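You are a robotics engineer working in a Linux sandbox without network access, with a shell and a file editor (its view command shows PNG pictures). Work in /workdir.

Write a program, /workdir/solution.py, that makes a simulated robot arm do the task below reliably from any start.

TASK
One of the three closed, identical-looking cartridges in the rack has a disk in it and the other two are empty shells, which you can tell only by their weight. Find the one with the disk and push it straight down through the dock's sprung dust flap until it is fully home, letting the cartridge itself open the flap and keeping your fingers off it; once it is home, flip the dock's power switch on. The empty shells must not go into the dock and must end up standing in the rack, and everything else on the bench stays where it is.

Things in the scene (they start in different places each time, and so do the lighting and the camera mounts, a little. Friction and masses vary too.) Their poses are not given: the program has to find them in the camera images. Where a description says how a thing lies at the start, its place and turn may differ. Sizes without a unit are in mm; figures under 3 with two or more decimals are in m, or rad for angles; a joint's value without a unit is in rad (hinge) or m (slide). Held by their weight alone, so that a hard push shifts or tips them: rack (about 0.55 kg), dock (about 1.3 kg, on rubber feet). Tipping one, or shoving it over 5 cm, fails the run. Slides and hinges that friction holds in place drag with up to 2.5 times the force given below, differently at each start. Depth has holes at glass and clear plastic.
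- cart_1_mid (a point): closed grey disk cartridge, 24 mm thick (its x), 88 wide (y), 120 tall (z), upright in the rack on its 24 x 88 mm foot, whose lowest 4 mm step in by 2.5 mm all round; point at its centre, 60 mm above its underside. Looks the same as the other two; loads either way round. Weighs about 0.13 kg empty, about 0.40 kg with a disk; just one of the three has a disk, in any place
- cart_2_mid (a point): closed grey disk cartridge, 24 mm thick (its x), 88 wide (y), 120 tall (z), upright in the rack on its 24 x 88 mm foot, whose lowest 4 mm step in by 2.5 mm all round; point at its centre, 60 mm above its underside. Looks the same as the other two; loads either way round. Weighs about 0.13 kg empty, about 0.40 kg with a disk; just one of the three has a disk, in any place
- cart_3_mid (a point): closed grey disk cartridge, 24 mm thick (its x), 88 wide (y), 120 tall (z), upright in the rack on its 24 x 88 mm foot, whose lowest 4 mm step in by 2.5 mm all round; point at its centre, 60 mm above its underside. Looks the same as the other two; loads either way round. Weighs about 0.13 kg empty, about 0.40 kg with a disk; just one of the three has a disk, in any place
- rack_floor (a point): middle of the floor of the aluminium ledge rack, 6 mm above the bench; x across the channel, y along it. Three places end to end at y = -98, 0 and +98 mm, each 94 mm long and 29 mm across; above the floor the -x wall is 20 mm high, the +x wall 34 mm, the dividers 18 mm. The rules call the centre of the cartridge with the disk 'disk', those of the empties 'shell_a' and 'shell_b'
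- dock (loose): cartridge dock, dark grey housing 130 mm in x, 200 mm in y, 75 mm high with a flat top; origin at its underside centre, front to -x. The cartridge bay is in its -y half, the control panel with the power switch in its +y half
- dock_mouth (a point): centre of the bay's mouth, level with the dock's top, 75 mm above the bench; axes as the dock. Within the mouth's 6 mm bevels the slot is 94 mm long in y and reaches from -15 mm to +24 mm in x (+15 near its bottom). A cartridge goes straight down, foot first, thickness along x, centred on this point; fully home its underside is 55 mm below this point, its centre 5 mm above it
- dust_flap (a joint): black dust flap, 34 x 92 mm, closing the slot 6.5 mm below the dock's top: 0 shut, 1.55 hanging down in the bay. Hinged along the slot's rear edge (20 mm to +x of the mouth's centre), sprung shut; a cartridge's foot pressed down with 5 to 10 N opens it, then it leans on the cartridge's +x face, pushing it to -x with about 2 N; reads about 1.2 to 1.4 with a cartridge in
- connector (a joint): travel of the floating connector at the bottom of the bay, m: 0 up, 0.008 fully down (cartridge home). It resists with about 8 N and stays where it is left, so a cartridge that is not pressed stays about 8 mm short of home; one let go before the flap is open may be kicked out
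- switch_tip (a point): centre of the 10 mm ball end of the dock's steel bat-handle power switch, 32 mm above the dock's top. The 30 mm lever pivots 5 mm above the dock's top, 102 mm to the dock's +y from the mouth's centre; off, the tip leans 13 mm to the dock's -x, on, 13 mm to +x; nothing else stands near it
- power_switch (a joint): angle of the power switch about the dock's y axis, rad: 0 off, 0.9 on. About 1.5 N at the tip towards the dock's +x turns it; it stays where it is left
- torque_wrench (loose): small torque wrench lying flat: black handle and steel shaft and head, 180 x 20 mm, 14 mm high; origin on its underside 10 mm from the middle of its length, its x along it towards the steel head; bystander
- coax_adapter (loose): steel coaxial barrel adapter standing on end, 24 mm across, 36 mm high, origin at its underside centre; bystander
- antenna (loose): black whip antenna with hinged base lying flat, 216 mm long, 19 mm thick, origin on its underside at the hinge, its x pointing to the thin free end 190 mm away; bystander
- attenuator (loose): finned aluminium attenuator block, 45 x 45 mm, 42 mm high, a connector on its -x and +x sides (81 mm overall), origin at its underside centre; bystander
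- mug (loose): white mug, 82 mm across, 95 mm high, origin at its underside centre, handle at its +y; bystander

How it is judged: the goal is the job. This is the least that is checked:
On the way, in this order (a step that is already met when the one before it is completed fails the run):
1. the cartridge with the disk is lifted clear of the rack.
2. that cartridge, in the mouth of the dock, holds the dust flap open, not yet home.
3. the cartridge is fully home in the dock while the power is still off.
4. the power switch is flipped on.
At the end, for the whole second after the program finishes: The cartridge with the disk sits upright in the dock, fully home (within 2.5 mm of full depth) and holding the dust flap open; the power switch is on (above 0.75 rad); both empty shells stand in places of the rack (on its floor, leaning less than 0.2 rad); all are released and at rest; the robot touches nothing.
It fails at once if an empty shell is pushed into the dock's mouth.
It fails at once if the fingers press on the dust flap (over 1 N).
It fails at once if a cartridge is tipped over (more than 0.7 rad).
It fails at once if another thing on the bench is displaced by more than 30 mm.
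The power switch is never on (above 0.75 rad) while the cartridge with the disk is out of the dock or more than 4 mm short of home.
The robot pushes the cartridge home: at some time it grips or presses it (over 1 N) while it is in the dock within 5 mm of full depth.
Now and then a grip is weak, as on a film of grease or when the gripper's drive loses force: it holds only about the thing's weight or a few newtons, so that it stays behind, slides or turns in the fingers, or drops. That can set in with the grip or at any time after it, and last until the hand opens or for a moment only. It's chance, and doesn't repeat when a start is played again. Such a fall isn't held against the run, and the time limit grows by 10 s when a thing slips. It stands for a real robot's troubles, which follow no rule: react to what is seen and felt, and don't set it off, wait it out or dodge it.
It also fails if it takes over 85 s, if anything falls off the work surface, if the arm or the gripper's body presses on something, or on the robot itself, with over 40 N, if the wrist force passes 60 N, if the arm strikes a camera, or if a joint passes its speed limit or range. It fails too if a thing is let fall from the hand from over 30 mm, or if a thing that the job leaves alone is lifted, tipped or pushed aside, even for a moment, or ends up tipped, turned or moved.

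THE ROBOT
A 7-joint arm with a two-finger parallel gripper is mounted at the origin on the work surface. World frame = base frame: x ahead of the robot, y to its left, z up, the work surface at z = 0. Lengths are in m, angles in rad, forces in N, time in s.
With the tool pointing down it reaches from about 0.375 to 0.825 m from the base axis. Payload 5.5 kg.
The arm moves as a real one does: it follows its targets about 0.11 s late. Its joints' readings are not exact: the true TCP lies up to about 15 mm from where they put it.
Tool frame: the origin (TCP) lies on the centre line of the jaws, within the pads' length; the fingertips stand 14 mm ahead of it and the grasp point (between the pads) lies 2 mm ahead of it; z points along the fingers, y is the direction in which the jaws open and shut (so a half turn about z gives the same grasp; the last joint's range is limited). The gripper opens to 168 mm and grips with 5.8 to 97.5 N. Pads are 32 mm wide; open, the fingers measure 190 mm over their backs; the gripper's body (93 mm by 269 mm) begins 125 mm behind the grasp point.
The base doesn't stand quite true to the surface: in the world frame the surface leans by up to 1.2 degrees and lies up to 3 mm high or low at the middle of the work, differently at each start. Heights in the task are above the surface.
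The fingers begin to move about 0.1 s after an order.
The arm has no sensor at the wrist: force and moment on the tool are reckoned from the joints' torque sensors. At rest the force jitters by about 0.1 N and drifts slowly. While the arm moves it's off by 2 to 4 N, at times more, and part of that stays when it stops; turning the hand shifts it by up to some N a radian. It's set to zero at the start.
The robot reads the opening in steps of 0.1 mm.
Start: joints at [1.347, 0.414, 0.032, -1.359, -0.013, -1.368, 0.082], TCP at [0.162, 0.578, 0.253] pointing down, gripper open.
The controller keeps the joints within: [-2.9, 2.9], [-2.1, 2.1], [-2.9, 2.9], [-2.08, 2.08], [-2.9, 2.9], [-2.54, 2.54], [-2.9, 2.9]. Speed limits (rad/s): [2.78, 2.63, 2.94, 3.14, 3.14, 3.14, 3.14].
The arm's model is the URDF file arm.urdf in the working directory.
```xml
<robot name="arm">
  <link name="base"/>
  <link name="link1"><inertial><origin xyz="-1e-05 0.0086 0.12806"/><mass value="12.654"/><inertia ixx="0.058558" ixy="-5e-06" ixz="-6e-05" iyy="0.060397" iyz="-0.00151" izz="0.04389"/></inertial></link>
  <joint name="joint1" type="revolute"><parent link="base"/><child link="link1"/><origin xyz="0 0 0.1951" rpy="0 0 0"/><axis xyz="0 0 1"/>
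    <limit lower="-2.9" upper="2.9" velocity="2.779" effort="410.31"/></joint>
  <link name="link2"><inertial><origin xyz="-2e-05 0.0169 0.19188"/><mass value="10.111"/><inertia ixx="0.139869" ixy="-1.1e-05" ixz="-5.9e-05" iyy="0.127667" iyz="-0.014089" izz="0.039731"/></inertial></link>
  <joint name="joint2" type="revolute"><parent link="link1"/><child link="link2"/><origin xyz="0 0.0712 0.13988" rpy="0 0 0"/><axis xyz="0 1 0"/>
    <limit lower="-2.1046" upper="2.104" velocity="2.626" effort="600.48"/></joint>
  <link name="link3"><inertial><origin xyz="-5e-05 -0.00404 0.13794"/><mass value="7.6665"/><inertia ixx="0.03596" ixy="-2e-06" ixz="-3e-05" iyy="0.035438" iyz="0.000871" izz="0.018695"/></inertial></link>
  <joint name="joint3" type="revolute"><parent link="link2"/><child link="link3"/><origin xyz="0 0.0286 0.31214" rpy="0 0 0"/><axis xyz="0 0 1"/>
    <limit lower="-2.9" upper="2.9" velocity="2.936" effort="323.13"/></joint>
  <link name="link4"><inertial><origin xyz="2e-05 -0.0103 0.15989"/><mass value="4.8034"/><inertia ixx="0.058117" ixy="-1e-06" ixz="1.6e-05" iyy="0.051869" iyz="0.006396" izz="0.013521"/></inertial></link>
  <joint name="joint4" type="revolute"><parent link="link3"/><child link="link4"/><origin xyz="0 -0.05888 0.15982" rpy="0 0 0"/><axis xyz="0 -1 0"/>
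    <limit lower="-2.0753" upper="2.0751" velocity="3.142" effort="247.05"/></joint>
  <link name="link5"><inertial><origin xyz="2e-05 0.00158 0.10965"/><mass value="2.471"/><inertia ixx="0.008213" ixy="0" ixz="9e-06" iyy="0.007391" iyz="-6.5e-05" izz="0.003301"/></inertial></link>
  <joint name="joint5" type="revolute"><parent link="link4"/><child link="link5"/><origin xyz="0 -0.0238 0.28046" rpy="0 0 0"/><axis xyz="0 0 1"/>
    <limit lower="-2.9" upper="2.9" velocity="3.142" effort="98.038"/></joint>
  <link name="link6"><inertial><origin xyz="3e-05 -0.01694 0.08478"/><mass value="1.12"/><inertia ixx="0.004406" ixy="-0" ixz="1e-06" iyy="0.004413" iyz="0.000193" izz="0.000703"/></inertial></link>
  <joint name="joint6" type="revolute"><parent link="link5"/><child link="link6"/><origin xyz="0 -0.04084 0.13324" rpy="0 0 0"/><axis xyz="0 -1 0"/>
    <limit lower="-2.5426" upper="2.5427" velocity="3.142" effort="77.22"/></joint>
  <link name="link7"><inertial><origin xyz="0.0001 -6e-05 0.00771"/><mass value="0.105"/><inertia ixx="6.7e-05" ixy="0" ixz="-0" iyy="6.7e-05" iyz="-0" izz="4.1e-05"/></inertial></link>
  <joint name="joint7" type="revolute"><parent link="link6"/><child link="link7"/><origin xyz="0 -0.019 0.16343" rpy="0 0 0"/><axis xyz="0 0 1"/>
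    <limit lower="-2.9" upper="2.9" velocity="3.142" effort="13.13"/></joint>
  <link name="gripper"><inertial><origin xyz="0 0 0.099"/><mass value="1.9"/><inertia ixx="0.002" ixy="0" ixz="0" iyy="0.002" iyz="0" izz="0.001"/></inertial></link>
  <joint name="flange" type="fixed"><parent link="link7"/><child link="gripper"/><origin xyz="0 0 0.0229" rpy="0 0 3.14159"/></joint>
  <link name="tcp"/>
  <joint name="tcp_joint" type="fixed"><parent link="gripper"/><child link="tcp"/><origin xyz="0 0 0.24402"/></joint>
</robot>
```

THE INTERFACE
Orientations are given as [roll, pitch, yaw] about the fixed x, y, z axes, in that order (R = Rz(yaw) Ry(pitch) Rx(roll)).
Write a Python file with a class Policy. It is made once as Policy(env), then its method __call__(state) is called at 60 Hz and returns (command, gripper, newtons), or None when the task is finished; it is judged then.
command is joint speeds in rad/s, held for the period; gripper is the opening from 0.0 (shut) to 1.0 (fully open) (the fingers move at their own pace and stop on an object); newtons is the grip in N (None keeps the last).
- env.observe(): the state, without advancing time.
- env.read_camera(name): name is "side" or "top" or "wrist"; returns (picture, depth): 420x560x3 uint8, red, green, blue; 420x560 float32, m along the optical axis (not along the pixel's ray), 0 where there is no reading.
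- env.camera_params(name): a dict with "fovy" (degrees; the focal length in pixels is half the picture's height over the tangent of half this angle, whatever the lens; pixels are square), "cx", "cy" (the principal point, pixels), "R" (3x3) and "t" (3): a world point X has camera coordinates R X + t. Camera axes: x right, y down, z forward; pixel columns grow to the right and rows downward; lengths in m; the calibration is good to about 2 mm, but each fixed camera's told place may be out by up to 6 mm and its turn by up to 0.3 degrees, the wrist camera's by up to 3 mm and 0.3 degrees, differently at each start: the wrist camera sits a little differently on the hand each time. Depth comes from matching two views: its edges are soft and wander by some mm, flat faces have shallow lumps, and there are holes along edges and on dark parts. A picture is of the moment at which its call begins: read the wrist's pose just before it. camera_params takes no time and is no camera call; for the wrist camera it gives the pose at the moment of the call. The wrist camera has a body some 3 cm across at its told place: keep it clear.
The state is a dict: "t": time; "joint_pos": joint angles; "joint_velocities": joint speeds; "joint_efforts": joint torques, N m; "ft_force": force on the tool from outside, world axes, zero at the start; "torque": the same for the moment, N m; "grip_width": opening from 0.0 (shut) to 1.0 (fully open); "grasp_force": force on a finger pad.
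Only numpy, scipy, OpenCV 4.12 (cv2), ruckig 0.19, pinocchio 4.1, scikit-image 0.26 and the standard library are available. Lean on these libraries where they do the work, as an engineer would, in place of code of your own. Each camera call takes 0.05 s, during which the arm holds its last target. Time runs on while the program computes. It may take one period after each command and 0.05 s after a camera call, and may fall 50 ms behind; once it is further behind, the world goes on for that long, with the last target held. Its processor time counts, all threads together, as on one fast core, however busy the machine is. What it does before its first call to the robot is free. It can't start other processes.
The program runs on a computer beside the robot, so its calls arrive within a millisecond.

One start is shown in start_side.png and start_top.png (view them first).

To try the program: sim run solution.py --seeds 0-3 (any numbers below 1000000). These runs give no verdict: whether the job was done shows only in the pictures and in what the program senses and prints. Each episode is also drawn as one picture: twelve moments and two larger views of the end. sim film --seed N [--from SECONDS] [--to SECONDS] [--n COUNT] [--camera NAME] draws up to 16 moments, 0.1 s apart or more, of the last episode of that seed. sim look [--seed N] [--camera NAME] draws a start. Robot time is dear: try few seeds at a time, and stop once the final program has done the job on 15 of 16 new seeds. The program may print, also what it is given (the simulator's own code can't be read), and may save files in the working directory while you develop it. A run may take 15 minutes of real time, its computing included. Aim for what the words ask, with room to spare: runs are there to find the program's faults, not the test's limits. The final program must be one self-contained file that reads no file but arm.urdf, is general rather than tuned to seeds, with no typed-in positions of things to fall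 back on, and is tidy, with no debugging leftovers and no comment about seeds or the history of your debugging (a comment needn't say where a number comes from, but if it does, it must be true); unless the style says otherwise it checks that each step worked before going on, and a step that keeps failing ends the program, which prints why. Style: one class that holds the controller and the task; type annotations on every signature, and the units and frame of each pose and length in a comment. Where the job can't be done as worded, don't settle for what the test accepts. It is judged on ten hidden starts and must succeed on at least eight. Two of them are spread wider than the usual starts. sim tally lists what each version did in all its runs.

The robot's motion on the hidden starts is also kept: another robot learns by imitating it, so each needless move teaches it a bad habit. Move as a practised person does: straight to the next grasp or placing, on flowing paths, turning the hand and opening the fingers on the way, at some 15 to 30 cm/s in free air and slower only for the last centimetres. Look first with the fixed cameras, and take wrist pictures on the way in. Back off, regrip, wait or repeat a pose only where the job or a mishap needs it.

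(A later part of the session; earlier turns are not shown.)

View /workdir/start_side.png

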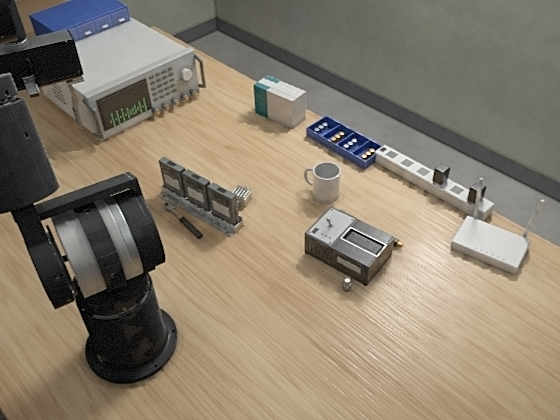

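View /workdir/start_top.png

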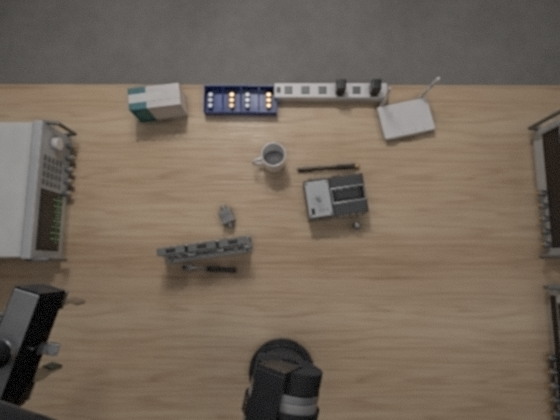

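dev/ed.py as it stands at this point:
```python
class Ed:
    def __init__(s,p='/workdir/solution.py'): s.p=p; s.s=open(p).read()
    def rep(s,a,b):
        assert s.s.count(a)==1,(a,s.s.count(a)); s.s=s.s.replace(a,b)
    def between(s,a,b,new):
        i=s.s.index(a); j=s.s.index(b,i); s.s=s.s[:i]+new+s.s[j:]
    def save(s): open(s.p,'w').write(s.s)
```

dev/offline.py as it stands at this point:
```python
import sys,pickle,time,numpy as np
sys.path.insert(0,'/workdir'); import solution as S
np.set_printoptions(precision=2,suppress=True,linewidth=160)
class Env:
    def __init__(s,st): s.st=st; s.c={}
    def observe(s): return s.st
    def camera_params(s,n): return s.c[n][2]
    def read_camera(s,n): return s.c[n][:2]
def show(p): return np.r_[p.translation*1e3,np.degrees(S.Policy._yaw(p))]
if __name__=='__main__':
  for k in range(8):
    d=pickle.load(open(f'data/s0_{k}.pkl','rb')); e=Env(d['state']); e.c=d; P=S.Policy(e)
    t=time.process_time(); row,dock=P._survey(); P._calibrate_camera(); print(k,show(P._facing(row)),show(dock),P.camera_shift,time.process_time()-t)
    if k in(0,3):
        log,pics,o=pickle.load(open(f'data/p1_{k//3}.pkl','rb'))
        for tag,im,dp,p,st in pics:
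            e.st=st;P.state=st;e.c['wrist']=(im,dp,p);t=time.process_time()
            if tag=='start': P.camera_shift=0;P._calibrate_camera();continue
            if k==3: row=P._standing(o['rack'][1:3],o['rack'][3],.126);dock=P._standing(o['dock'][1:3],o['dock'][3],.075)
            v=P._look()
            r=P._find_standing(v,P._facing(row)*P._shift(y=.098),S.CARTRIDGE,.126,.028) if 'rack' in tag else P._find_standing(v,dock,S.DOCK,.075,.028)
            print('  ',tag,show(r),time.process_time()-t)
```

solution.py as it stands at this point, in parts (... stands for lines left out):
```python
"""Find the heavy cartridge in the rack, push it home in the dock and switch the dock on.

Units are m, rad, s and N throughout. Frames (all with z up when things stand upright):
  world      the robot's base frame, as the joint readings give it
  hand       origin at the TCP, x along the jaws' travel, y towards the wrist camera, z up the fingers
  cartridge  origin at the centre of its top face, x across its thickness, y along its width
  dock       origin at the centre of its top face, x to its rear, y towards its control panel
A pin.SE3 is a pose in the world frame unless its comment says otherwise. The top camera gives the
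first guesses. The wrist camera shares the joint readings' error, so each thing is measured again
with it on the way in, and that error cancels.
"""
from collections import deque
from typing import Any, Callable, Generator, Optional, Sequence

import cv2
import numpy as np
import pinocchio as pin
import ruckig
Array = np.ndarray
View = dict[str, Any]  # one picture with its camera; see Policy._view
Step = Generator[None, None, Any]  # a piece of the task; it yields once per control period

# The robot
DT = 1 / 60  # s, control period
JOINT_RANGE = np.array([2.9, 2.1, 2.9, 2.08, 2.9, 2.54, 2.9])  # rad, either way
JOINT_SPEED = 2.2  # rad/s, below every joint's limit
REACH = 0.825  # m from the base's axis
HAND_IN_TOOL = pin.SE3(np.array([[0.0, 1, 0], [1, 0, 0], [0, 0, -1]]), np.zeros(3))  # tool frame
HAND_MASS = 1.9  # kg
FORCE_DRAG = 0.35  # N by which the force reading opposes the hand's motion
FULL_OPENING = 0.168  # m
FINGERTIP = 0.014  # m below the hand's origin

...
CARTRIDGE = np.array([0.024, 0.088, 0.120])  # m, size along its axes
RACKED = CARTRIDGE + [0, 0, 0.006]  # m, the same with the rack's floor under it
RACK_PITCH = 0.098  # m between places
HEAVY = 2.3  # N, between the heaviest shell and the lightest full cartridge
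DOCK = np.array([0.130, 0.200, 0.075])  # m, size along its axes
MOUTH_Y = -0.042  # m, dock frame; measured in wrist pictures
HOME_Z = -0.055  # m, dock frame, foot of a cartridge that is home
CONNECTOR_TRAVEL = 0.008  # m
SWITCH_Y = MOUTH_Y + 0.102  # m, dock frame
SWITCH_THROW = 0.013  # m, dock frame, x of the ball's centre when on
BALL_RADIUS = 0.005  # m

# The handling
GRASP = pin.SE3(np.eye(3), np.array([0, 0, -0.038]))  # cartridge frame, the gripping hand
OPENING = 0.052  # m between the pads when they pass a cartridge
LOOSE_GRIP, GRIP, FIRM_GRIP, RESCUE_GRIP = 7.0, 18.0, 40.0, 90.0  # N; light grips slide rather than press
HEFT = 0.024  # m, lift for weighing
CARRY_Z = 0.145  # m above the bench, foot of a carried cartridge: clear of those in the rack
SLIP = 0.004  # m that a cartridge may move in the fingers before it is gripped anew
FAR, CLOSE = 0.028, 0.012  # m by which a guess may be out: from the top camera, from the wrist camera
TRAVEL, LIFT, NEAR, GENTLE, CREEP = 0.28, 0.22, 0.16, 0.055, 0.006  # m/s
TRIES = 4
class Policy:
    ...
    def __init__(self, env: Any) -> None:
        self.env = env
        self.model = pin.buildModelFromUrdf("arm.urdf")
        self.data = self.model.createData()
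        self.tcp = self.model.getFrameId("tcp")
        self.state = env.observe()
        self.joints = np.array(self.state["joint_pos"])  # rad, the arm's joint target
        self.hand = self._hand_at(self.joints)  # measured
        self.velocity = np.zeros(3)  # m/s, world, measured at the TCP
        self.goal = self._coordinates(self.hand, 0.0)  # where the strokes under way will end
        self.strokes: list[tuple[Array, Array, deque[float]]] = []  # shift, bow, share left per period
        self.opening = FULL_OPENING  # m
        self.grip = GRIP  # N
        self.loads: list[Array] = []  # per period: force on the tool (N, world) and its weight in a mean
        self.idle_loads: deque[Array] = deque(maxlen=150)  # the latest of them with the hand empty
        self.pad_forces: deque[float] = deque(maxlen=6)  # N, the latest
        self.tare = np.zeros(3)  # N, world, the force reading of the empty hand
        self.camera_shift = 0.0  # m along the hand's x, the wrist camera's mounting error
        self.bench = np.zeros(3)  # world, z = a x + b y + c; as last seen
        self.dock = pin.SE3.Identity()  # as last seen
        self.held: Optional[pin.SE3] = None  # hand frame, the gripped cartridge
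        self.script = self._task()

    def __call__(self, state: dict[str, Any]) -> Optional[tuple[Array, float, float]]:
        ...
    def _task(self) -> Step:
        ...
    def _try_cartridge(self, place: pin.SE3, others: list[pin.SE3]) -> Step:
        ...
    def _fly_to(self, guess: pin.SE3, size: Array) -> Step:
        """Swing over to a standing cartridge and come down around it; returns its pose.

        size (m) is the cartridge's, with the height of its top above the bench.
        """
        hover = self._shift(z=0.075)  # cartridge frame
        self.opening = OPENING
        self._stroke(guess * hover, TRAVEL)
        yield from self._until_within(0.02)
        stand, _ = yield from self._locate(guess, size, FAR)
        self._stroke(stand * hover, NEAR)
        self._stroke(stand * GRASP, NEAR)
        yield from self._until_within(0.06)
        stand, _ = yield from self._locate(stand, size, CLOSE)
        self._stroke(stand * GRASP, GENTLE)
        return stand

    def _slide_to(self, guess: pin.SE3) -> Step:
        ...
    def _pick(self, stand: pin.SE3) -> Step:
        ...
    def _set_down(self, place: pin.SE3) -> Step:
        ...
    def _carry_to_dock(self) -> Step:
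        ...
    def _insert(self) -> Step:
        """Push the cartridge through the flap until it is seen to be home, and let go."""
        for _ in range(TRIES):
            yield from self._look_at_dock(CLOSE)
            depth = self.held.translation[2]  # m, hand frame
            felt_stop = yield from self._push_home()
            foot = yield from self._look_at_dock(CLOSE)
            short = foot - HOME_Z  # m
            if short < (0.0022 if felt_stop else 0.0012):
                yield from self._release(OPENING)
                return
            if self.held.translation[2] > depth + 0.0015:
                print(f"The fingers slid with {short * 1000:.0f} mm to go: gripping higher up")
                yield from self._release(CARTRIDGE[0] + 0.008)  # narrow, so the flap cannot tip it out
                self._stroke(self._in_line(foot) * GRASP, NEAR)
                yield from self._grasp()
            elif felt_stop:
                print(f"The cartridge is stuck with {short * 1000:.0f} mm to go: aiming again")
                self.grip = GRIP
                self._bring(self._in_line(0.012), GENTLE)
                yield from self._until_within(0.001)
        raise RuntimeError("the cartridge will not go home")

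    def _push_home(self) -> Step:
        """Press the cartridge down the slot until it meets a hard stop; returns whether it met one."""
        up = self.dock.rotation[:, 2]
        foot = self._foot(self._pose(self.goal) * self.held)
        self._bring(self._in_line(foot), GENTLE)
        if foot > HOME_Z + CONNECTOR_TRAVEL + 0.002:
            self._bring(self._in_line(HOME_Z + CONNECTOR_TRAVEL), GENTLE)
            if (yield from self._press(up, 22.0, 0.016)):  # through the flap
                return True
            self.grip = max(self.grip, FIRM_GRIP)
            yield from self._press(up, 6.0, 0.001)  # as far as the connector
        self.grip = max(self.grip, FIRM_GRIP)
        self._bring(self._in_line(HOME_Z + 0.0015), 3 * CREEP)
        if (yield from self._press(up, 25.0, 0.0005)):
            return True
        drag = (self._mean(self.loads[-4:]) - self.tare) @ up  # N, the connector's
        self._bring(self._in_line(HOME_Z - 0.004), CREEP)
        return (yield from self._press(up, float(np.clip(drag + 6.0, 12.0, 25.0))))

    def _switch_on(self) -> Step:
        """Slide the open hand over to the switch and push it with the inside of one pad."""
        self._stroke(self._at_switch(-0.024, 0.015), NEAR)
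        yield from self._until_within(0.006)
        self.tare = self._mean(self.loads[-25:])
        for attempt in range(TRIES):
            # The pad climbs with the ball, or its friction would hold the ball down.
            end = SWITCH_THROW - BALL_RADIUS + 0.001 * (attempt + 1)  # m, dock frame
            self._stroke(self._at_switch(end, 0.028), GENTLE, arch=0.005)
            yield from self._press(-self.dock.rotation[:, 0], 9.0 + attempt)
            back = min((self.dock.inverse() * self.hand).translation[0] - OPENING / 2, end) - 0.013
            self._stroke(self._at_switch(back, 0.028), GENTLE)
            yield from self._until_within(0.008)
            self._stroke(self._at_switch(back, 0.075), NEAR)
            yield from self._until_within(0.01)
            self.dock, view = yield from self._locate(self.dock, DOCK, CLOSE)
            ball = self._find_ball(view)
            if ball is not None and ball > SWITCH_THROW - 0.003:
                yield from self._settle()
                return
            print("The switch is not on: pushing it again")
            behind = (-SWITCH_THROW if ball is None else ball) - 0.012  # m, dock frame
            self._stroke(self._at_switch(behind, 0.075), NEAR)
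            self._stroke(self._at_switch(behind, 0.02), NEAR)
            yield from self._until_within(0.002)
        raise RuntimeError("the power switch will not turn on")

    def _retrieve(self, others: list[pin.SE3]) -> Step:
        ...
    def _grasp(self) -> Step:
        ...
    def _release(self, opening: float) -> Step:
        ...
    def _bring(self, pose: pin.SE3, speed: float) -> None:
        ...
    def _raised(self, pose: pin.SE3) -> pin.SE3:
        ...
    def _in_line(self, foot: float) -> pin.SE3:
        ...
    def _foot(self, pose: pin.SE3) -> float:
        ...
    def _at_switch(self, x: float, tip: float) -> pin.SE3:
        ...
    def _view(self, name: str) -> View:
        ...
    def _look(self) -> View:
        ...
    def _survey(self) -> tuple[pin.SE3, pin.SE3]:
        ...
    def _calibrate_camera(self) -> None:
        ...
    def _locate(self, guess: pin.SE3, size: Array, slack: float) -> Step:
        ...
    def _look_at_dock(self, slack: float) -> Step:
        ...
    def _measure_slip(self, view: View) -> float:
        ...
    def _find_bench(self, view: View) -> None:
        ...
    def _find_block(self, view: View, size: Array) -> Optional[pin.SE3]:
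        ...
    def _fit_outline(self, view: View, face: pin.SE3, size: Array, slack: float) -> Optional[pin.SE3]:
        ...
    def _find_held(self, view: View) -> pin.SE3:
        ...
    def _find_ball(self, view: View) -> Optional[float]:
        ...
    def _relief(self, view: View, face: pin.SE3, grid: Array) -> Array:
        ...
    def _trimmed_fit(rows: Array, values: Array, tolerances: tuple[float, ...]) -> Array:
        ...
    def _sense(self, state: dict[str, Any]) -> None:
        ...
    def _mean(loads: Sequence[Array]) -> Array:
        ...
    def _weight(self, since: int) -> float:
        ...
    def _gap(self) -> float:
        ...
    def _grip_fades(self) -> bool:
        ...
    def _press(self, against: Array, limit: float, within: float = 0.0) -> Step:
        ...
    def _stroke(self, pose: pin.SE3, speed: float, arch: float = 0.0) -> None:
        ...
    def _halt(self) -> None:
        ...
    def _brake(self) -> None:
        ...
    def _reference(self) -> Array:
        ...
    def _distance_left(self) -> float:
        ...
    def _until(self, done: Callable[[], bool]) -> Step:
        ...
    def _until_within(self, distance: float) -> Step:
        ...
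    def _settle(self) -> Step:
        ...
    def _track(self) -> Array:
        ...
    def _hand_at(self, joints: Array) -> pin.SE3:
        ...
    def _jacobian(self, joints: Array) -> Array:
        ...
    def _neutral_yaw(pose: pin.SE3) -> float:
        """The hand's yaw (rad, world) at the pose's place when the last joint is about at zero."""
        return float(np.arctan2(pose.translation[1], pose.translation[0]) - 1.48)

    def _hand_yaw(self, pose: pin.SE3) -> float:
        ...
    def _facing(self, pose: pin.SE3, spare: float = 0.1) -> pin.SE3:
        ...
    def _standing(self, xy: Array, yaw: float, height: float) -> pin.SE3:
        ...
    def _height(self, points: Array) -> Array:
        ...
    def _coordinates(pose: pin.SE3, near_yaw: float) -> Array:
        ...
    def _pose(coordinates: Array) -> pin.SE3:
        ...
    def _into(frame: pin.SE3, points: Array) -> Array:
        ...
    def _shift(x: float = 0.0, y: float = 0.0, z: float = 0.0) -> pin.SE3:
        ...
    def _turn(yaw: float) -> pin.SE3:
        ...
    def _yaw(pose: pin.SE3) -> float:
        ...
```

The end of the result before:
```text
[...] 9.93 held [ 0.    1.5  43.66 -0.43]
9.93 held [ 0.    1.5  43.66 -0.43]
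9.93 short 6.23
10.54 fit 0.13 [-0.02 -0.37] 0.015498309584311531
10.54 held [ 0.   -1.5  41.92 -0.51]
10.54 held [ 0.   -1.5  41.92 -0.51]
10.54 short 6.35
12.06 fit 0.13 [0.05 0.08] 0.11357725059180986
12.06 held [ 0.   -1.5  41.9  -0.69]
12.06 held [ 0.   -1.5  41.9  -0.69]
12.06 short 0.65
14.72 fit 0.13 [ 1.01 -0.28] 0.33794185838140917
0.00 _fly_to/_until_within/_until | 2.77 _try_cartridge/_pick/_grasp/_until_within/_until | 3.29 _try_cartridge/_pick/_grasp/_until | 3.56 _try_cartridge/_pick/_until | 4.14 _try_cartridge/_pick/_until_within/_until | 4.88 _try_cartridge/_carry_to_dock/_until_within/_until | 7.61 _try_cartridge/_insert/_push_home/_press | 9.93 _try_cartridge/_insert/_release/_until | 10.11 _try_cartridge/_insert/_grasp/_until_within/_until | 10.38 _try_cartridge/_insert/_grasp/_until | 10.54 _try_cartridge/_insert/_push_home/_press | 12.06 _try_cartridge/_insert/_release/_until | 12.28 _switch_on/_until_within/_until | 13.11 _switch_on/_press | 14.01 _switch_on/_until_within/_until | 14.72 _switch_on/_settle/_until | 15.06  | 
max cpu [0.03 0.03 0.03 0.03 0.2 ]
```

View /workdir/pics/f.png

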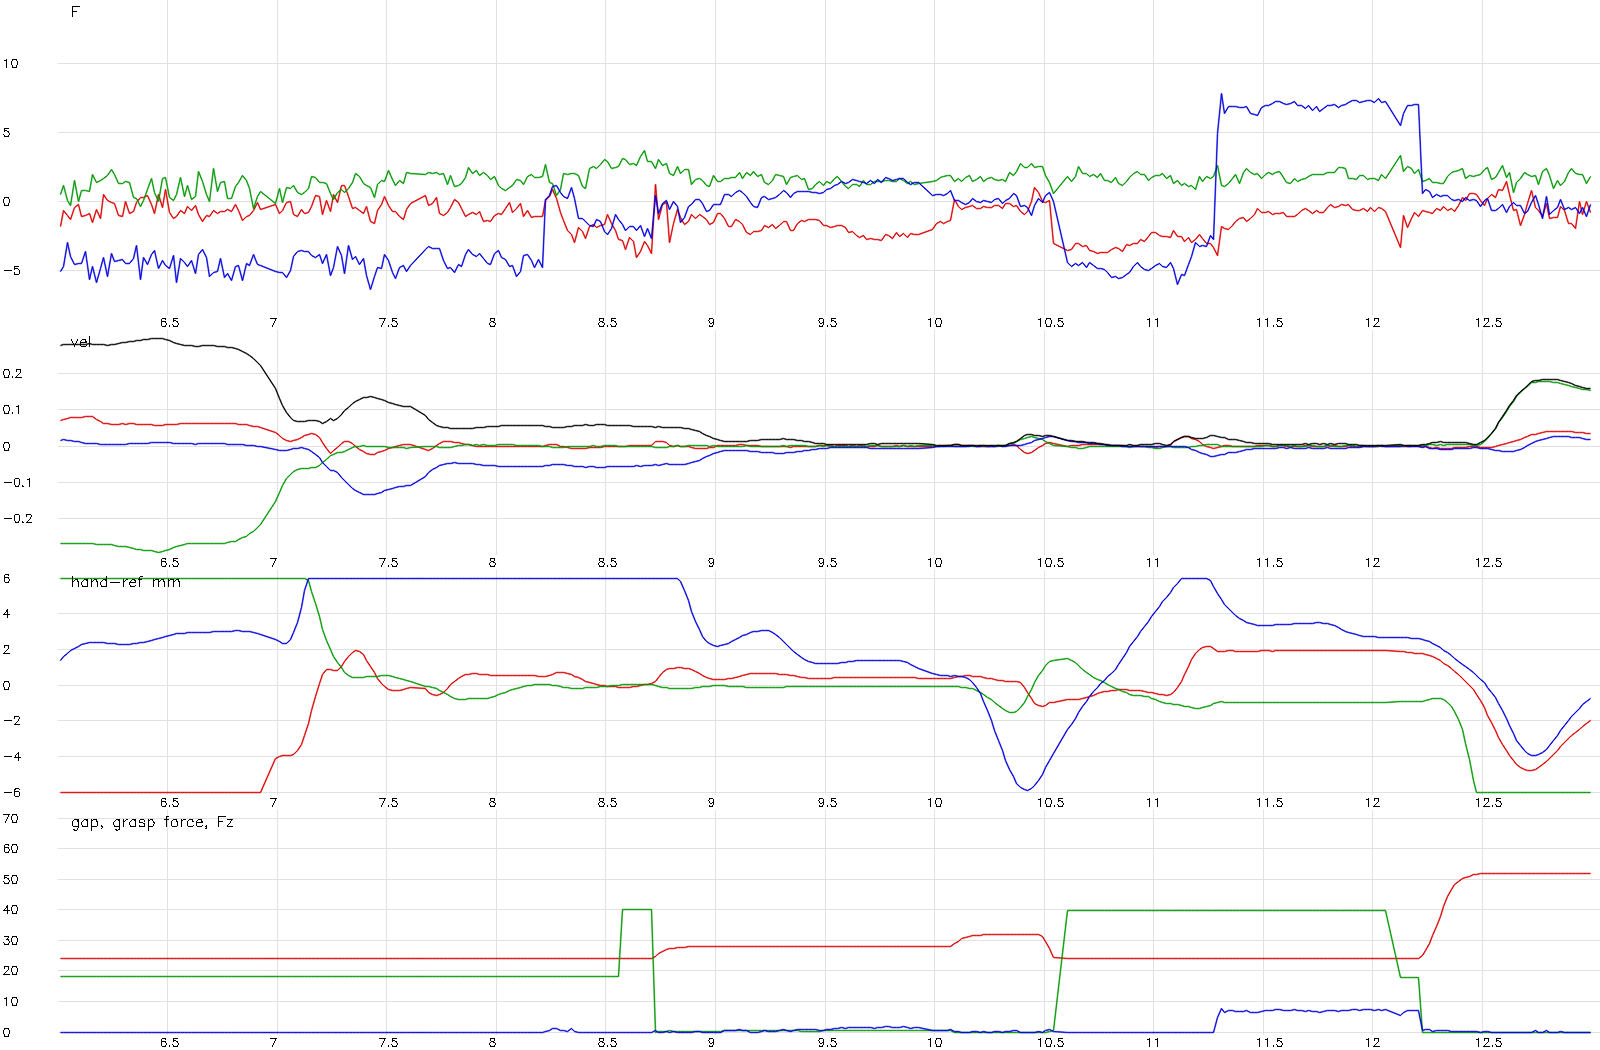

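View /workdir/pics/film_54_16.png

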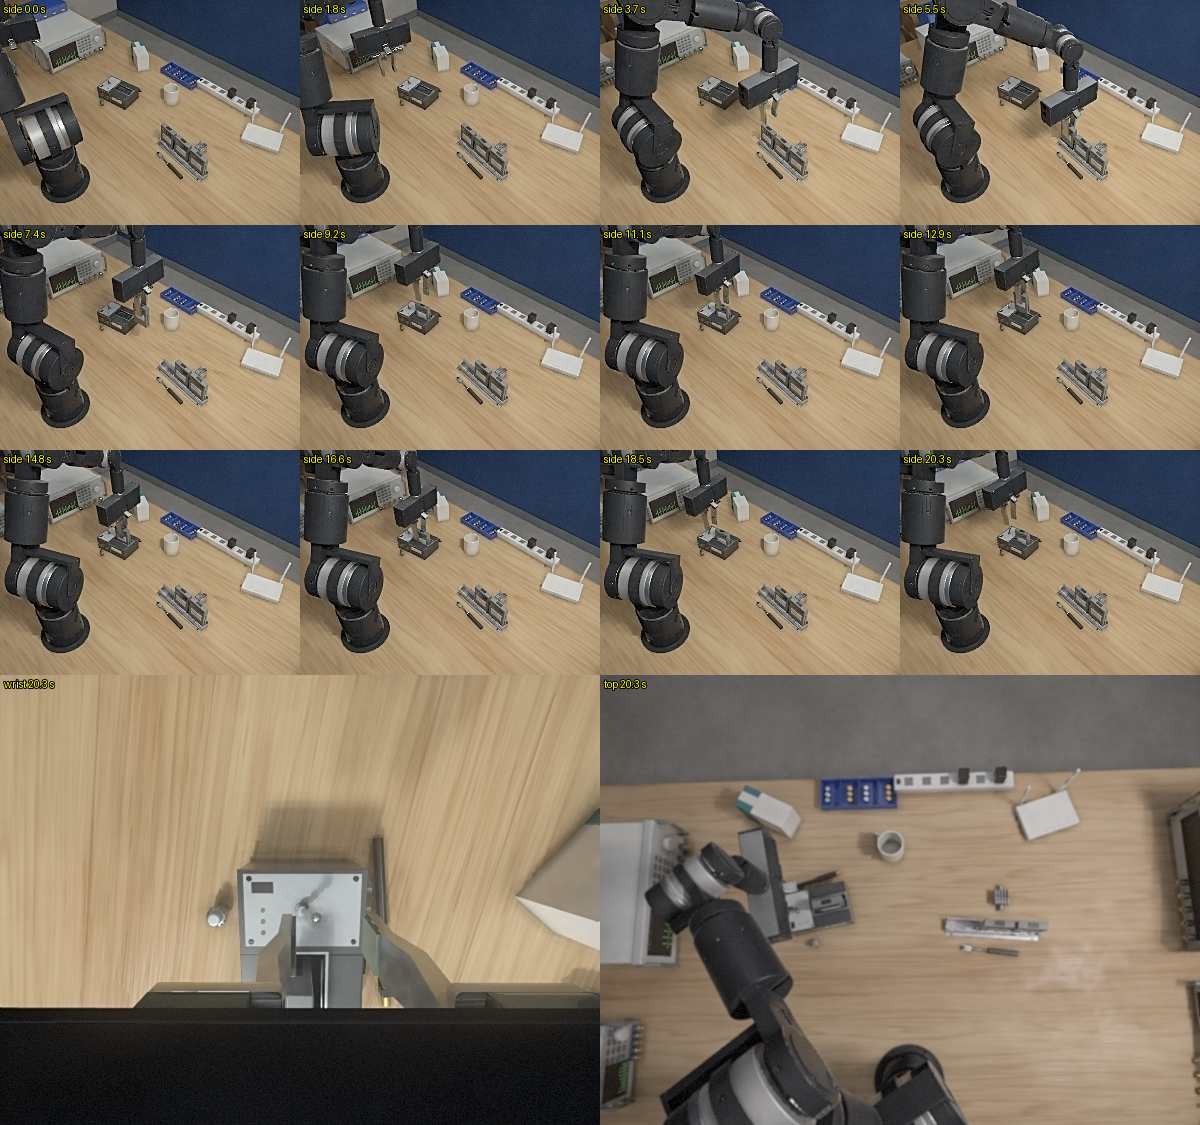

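```bash
cd /workdir; PYTHONPATH=dev python3 - <<'E'
from ed import Ed
e=Ed()
e.rep('''                self._stroke(self._in_line(foot) * GRASP, NEAR)
''','''                self._stroke(self._in_line(foot) * GRASP, NEAR)
                yield from self._settle()
''')
e.rep("pose.translation[0]) - 1.48)","pose.translation[0]) + NEUTRAL_TURN)")
e.rep("REACH = 0.825","NEUTRAL_TURN = -1.48  # rad from the hand's bearing to its yaw, with the last joint near zero\nREACH = 0.825")
e.rep("A pin.SE3 is a pose in the world frame unless its comment says otherwise. The top camera gives the\nfirst guesses. The wrist camera shares the joint readings' error, so each thing is measured again\nwith it on the way in, and that error cancels.",
"A pin.SE3 is a pose in the world frame unless its comment says otherwise, and `pose * self._shift(...)`\nis in m along that pose's own axes. The top camera gives the first guesses. The wrist camera shares\nthe joint readings' error, so each thing is measured again with it on the way in, and that error cancels.")
e.rep("        self.hand = self._hand_at(self.joints)  # measured","        self.hand = self._hand_at(self.joints)  # world, measured")
e.rep("# where the strokes under way will end","# world, where the strokes under way will end")
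e.rep("pin.SE3.Identity()  # as last seen","pin.SE3.Identity()  # world, as last seen")
e.rep("# world, z = a x + b y + c; as last seen","# world, z = a x + b y + c in m; as last seen")
e.rep("self._shift(z=0.075)  # cartridge frame","self._shift(z=0.075)  # m, cartridge frame")
e.rep("-0.038]))  # cartridge frame","-0.038]))  # m, cartridge frame")
e.rep("OPENING / 2, end) - 0.013\n","OPENING / 2, end) - 0.013  # m\n")
e.rep("        foot = self._foot(self._pose(self.goal) * self.held)\n","        foot = self._foot(self._pose(self.goal) * self.held)  # m, dock frame\n")
e.rep("            foot = yield from self._look_at_dock(CLOSE)\n","            foot = yield from self._look_at_dock(CLOSE)  # m, dock frame\n")
e.save()
E
awk 'length>112{print FILENAME": "FNR": "length}' solution.py; sim run solution.py --seeds 100-107 | grep -v printed
```

```text
seed 100: ran (19.05 s, 0.05 s of it while the program computed)
  peaks (forces smoothed over 0.04 s; joint_speed as a share of its limit): {'wrist_N': 20.29, 'joint_speed': 0.29}
    The cartridge weighs 1.2 N
    The cartridge weighs 1.4 N
    The cartridge weighs 3.9 N
    Done: the cartridge is home and the power is on
seed 101: ran (14.98 s, 0.05 s of it while the program computed)
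  peaks (forces smoothed over 0.04 s; joint_speed as a share of its limit): {'wrist_N': 30.4, 'joint_speed': 0.22}
    The cartridge weighs 4.0 N
    Done: the cartridge is home and the power is on
seed 102: ran (19.43 s)
  peaks (forces smoothed over 0.04 s; joint_speed as a share of its limit): {'wrist_N': 18.13, 'joint_speed': 0.22}
    The cartridge weighs 1.1 N
    The cartridge weighs 1.2 N
    The cartridge weighs 4.0 N
    Done: the cartridge is home and the power is on
seed 103: ran (19.77 s, 0.06 s of it while the program computed)
  peaks (forces smoothed over 0.04 s; joint_speed as a share of its limit): {'wrist_N': 23.83, 'joint_speed': 0.3}
    The cartridge weighs 1.4 N
    The cartridge weighs 1.3 N
    The cartridge weighs 4.0 N
    Done: the cartridge is home and the power is on
seed 104: ran (18.87 s)
  peaks (forces smoothed over 0.04 s; joint_speed as a share of its limit): {'wrist_N': 21.99, 'joint_speed': 0.24}
    The cartridge weighs 1.4 N
    The cartridge weighs 1.3 N
    The cartridge weighs 4.3 N
    Done: the cartridge is home and the power is on
seed 105: ran (17.15 s)
  peaks (forces smoothed over 0.04 s; joint_speed as a share of its limit): {'wrist_N': 22.55, 'joint_speed': 0.22}
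    The cartridge weighs 1.7 N
    The cartridge weighs 3.4 N
    Done: the cartridge is home and the power is on
seed 106: ran (17.38 s)
  peaks (forces smoothed over 0.04 s; joint_speed as a share of its limit): {'wrist_N': 20.83, 'joint_speed': 0.22}
    The cartridge weighs 1.2 N
    The cartridge weighs 3.8 N
    Done: the cartridge is home and the power is on
seed 107: ran (19.85 s, 0.07 s of it while the program computed)
  peaks (forces smoothed over 0.04 s; joint_speed as a share of its limit): {'wrist_N': 18.92, 'joint_speed': 0.23}
    The cartridge weighs 0.8 N
    The cartridge weighs 1.8 N
    The cartridge weighs 3.5 N
    Done: the cartridge is home and the power is on
seed 100 drawn, picture: /workdir/pics/film_63_100.png
seed 101 drawn, picture: /workdir/pics/film_63_101.png
seed 102 drawn, picture: /workdir/pics/film_63_102.png
seed 103 drawn, picture: /workdir/pics/film_63_103.png
seed 104 drawn, picture: /workdir/pics/film_63_104.png
seed 105 drawn, picture: /workdir/pics/film_63_105.png
seed 106 drawn, picture: /workdir/pics/film_63_106.png
seed 107 drawn, picture: /workdir/pics/film_63_107.png
8 run
```

```bash
cd /workdir; sim run solution.py --seeds 108-115 | grep -v -e printed -e drawn; python3 - <<'E'
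import cv2,numpy as np,glob
for n,seeds in enumerate((range(100,108),range(108,116))):
    I=[]
    for k in seeds:
        a=cv2.imread(sorted(glob.glob(f'pics/film_*_{k}.png'))[-1])
        side=cv2.resize(a[450:675,900:1200],(600,450),interpolation=cv2.INTER_CUBIC)[60:380]
        im=np.hstack([side[:,100:560],a[675+90:675+410,200:420],a[675+60:675+380,700:1100]]); cv2.putText(im,str(k),(5,20),0,.7,(0,0,255),2); I.append(im)
    cv2.imwrite(f'pics/end{n}.png',np.vstack([np.hstack(I[i:i+2]) for i in range(0,8,2)]))
E
sim tally | tail -3
```

View /workdir/pics/end0.png

View /workdir/pics/end1.png

```text
seed 108: ran (19.03 s)
  peaks (forces smoothed over 0.04 s; joint_speed as a share of its limit): {'wrist_N': 21.81, 'joint_speed': 0.26}
    The cartridge weighs 1.2 N
    The cartridge weighs 1.0 N
    The cartridge weighs 3.4 N
    Done: the cartridge is home and the power is on
seed 109: ran (20.67 s, 0.05 s of it while the program computed)
  peaks (forces smoothed over 0.04 s; joint_speed as a share of its limit): {'wrist_N': 20.09, 'joint_speed': 0.2}
    The cartridge weighs 1.4 N
    The cartridge weighs 0.6 N
    The cartridge weighs 4.3 N
    Done: the cartridge is home and the power is on
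seed 110: ran (21.59 s, 0.06 s of it while the program computed)
  peaks (forces smoothed over 0.04 s; joint_speed as a share of its limit): {'wrist_N': 20.18, 'joint_speed': 0.21}
    The cartridge weighs 1.4 N
    The cartridge weighs 1.1 N
    The cartridge weighs 4.3 N
    Done: the cartridge is home and the power is on
seed 111: ran (19.3 s)
  peaks (forces smoothed over 0.04 s; joint_speed as a share of its limit): {'wrist_N': 21.0, 'joint_speed': 0.23}
    The cartridge weighs 1.7 N
    The cartridge weighs 1.6 N
    The cartridge weighs 4.2 N
    Done: the cartridge is home and the power is on
seed 112: ran (18.95 s, 0.1 s of it while the program computed)
  peaks (forces smoothed over 0.04 s; joint_speed as a share of its limit): {'wrist_N': 22.14, 'joint_speed': 0.22}
    The cartridge weighs 1.6 N
    The cartridge weighs 1.4 N
    The cartridge weighs 3.8 N
    Done: the cartridge is home and the power is on
seed 113: ran (16.36 s, 0.06 s of it while the program computed)
  peaks (forces smoothed over 0.04 s; joint_speed as a share of its limit): {'wrist_N': 21.56, 'joint_speed': 0.23}
    The cartridge weighs 1.4 N
    The cartridge weighs 3.7 N
    Done: the cartridge is home and the power is on
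seed 114: ran (21.22 s)
  peaks (forces smoothed over 0.04 s; joint_speed as a share of its limit): {'wrist_N': 27.08, 'joint_speed': 0.22}
    The cartridge weighs 1.2 N
    The cartridge weighs 1.4 N
    The cartridge weighs 3.8 N
    Done: the cartridge is home and the power is on
seed 115: ran (14.24 s, 0.07 s of it while the program computed)
  peaks (forces smoothed over 0.04 s; joint_speed as a share of its limit): {'wrist_N': 23.24, 'joint_speed': 0.31}
    The cartridge weighs 4.2 N
    Done: the cartridge is home and the power is on
8 run
version 6, dev/fault.py: 6 runs, on seeds 3-4,10,21,23; peak wrist force 33 N, highest fall 58 mm, largest shift of a thing to be left alone 8 mm
version 7, dev/fault.py: 5 runs, on seeds 3-4,10,16,23; peak wrist force 20 N, highest fall 87 mm, largest shift of a thing to be left alone 0 mm
version 8, solution.py as it stands: 16 runs, on seeds 100-115; peak wrist force 30 N, highest fall 0 mm, largest shift of a thing to be left alone 0 mm
```

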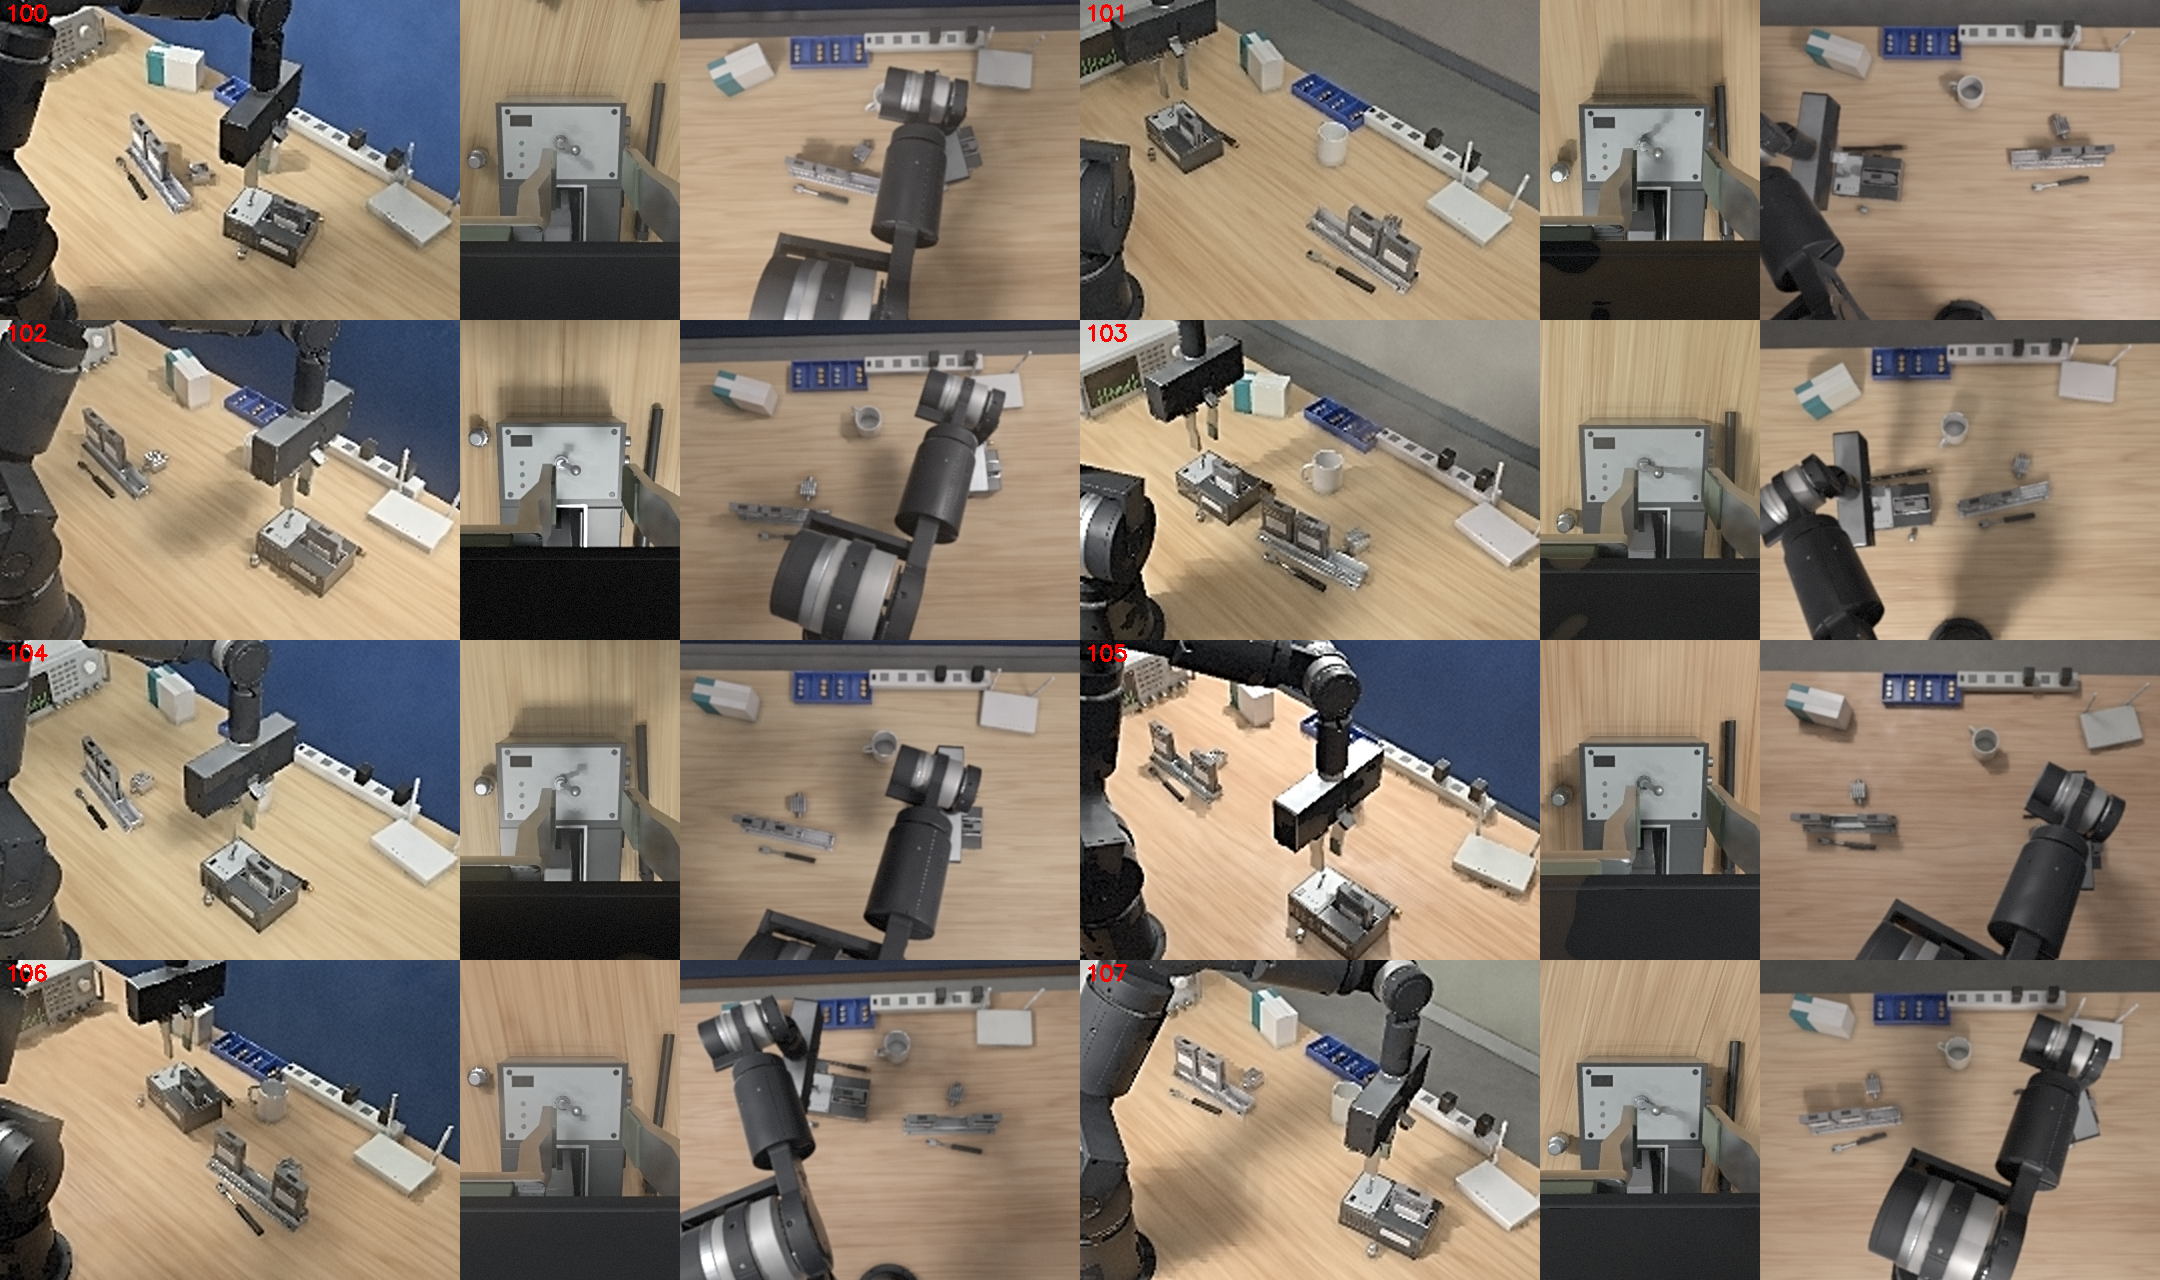

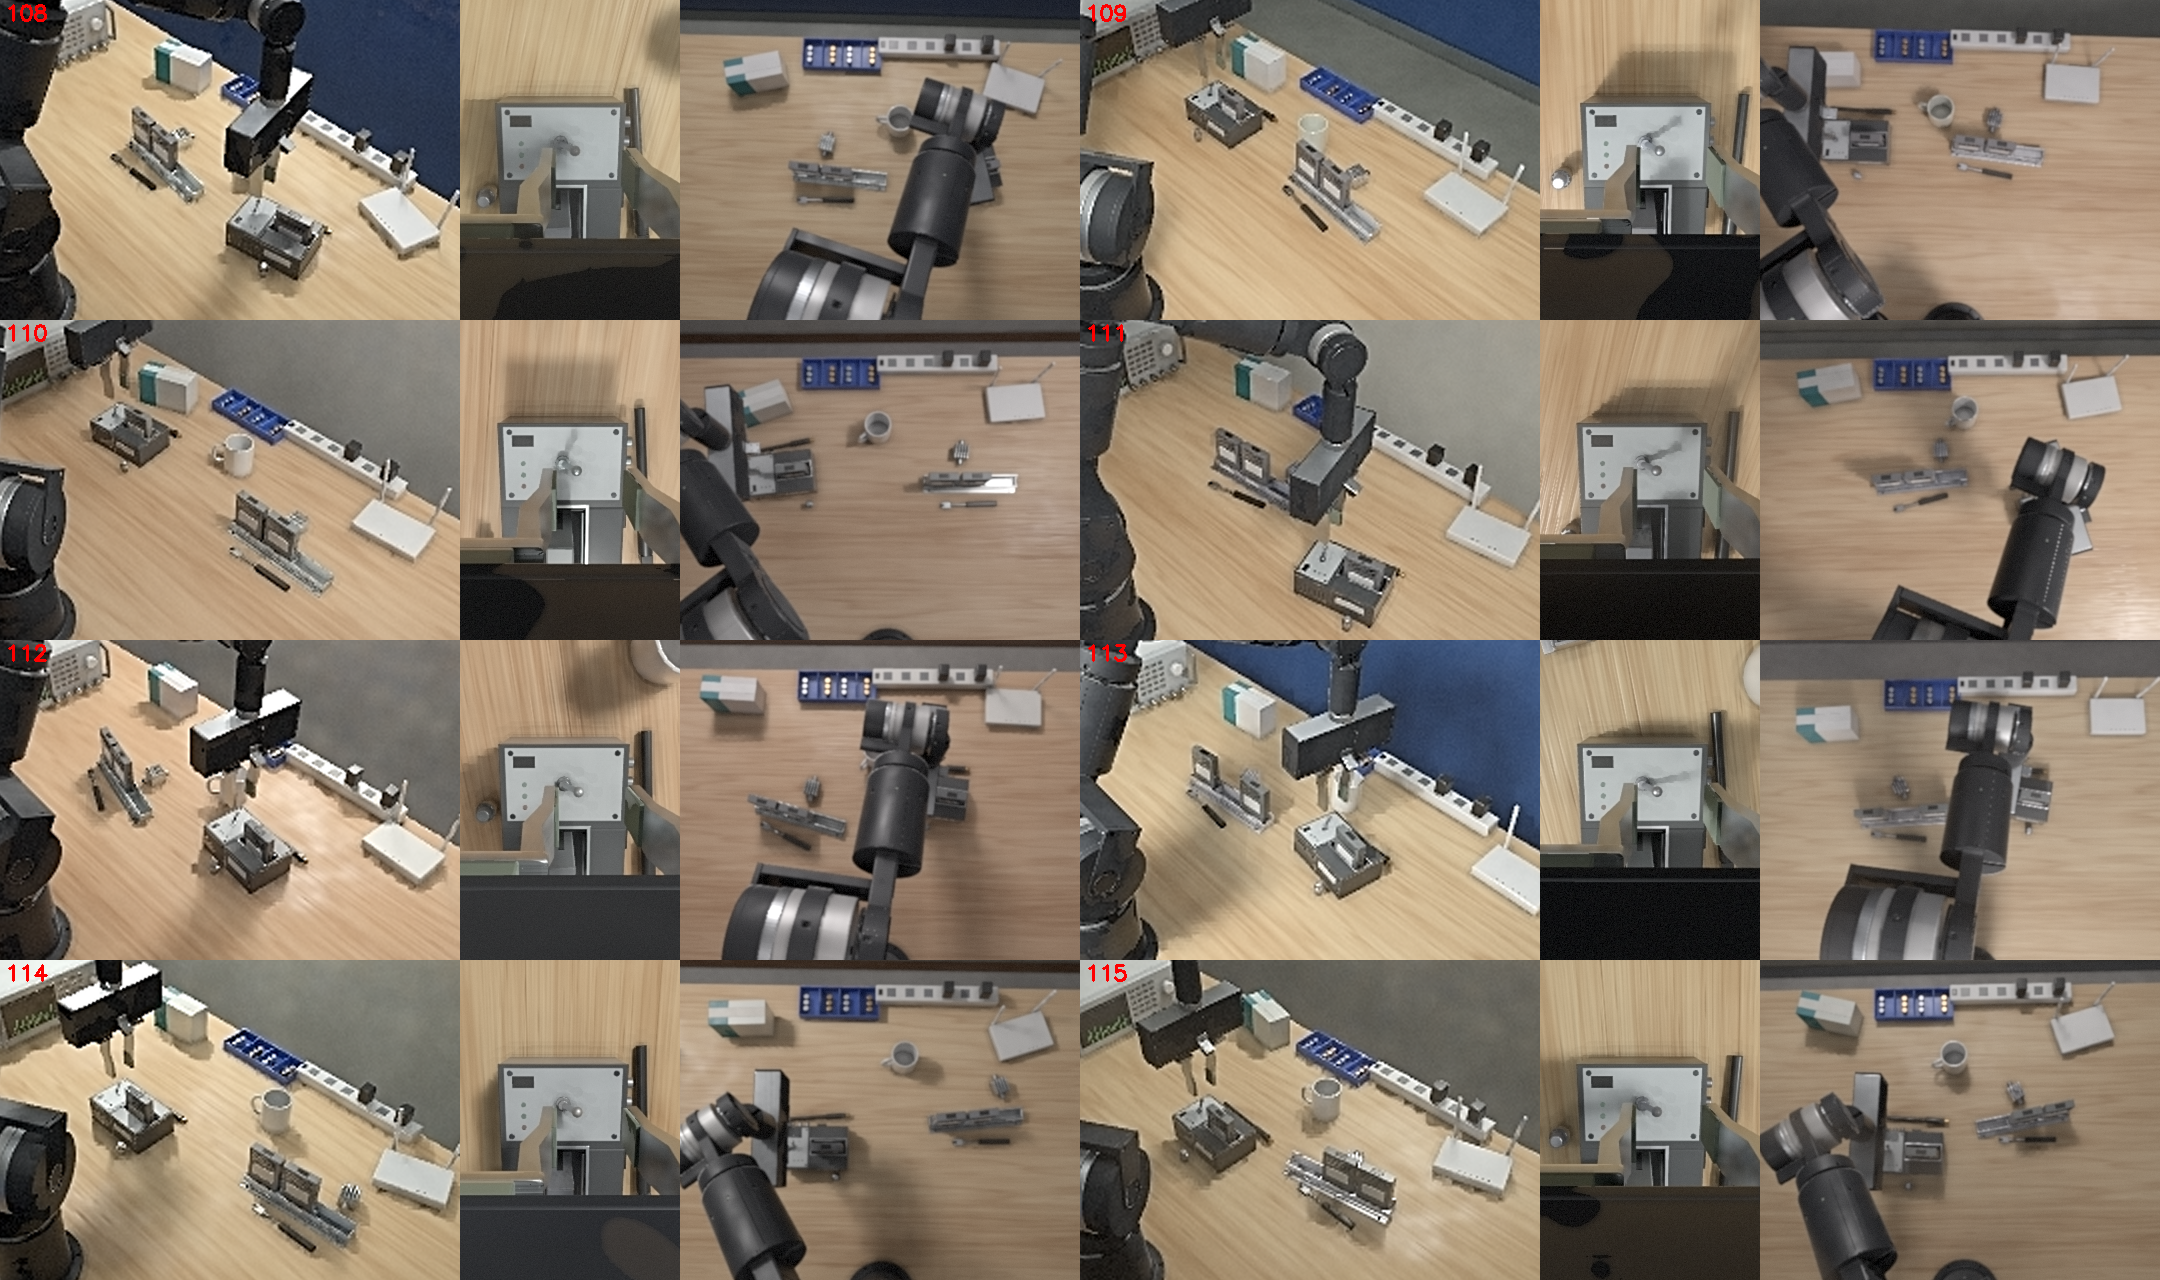

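```bash
cd /workdir; cat > dev/wide.py <<'E'
from offline import *
import pinocchio as pin
st=pickle.load(open('data/s0_0.pkl','rb'))['state']; rng=np.random.default_rng(0); res=[]
for n in range(150):
    P=S.Policy(Env(st)); side=rng.choice([-1,1])
    def pose(sd,h):
        while True:
            p=P._standing([rng.uniform(.34,.72),sd*rng.uniform(.05,.45)],rng.uniform(-.6,.6),h)
            r=[np.hypot(*(p*P._shift(y=y)).translation[:2]) for y in(-.1,0,.1)]
            if min(r)>.39 and max(r)<.81: return p
    mid=pose(side,.126); P.dock=pose(-side,.075); err=0;vm=0;turn=0
    def go(p,v):
        global err,vm,turn
        y=P.goal[5]; P._stroke(p,v); turn=max(turn,abs(P.goal[5]-y))
        while P.strokes:
            vm=max(vm,abs(P._track()).max()); d=P._hand_at(P.joints).inverse()*P._pose(P._reference())
            err=max(err,np.linalg.norm(d.translation),np.linalg.norm(pin.log3(d.rotation))*.1)
    f=P._facing(mid,spare=.33)*P._shift(y=.098); go(f*P._shift(z=.075),.28)
    for k in range(3): c=f*P._shift(y=-.098*k); go(c*S.GRASP,.16)
    go(P._raised(c)*S.GRASP,.22); go(P._in_line(.07)*S.GRASP,.28); go(P._in_line(-.055)*S.GRASP,.1)
    go(P._at_switch(-.024,.015),.16); go(P._at_switch(.009,.028),.05)
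    res.append((err*1e3,vm,turn>2))
    if err>.002: print('err %.1f'%(err*1e3),show(mid),show(P.dock),P.joints)
res=np.array(res); print('max err mm',res[:,0].max(),'max joint speed',res[:,1].max(),'half turns',res[:,2].sum())
E
python3 dev/wide.py; grep -nE 'seed|debug|TODO|open\(' solution.py; sim tally | tail -1
```

```text
max err mm 3.366467800844087e-05 max joint speed 1.484952038422167 half turns 3.0
version 8, solution.py as it stands: 16 runs, on seeds 100-115; peak wrist force 30 N, highest fall 0 mm, largest shift of a thing to be left alone 0 mm
```

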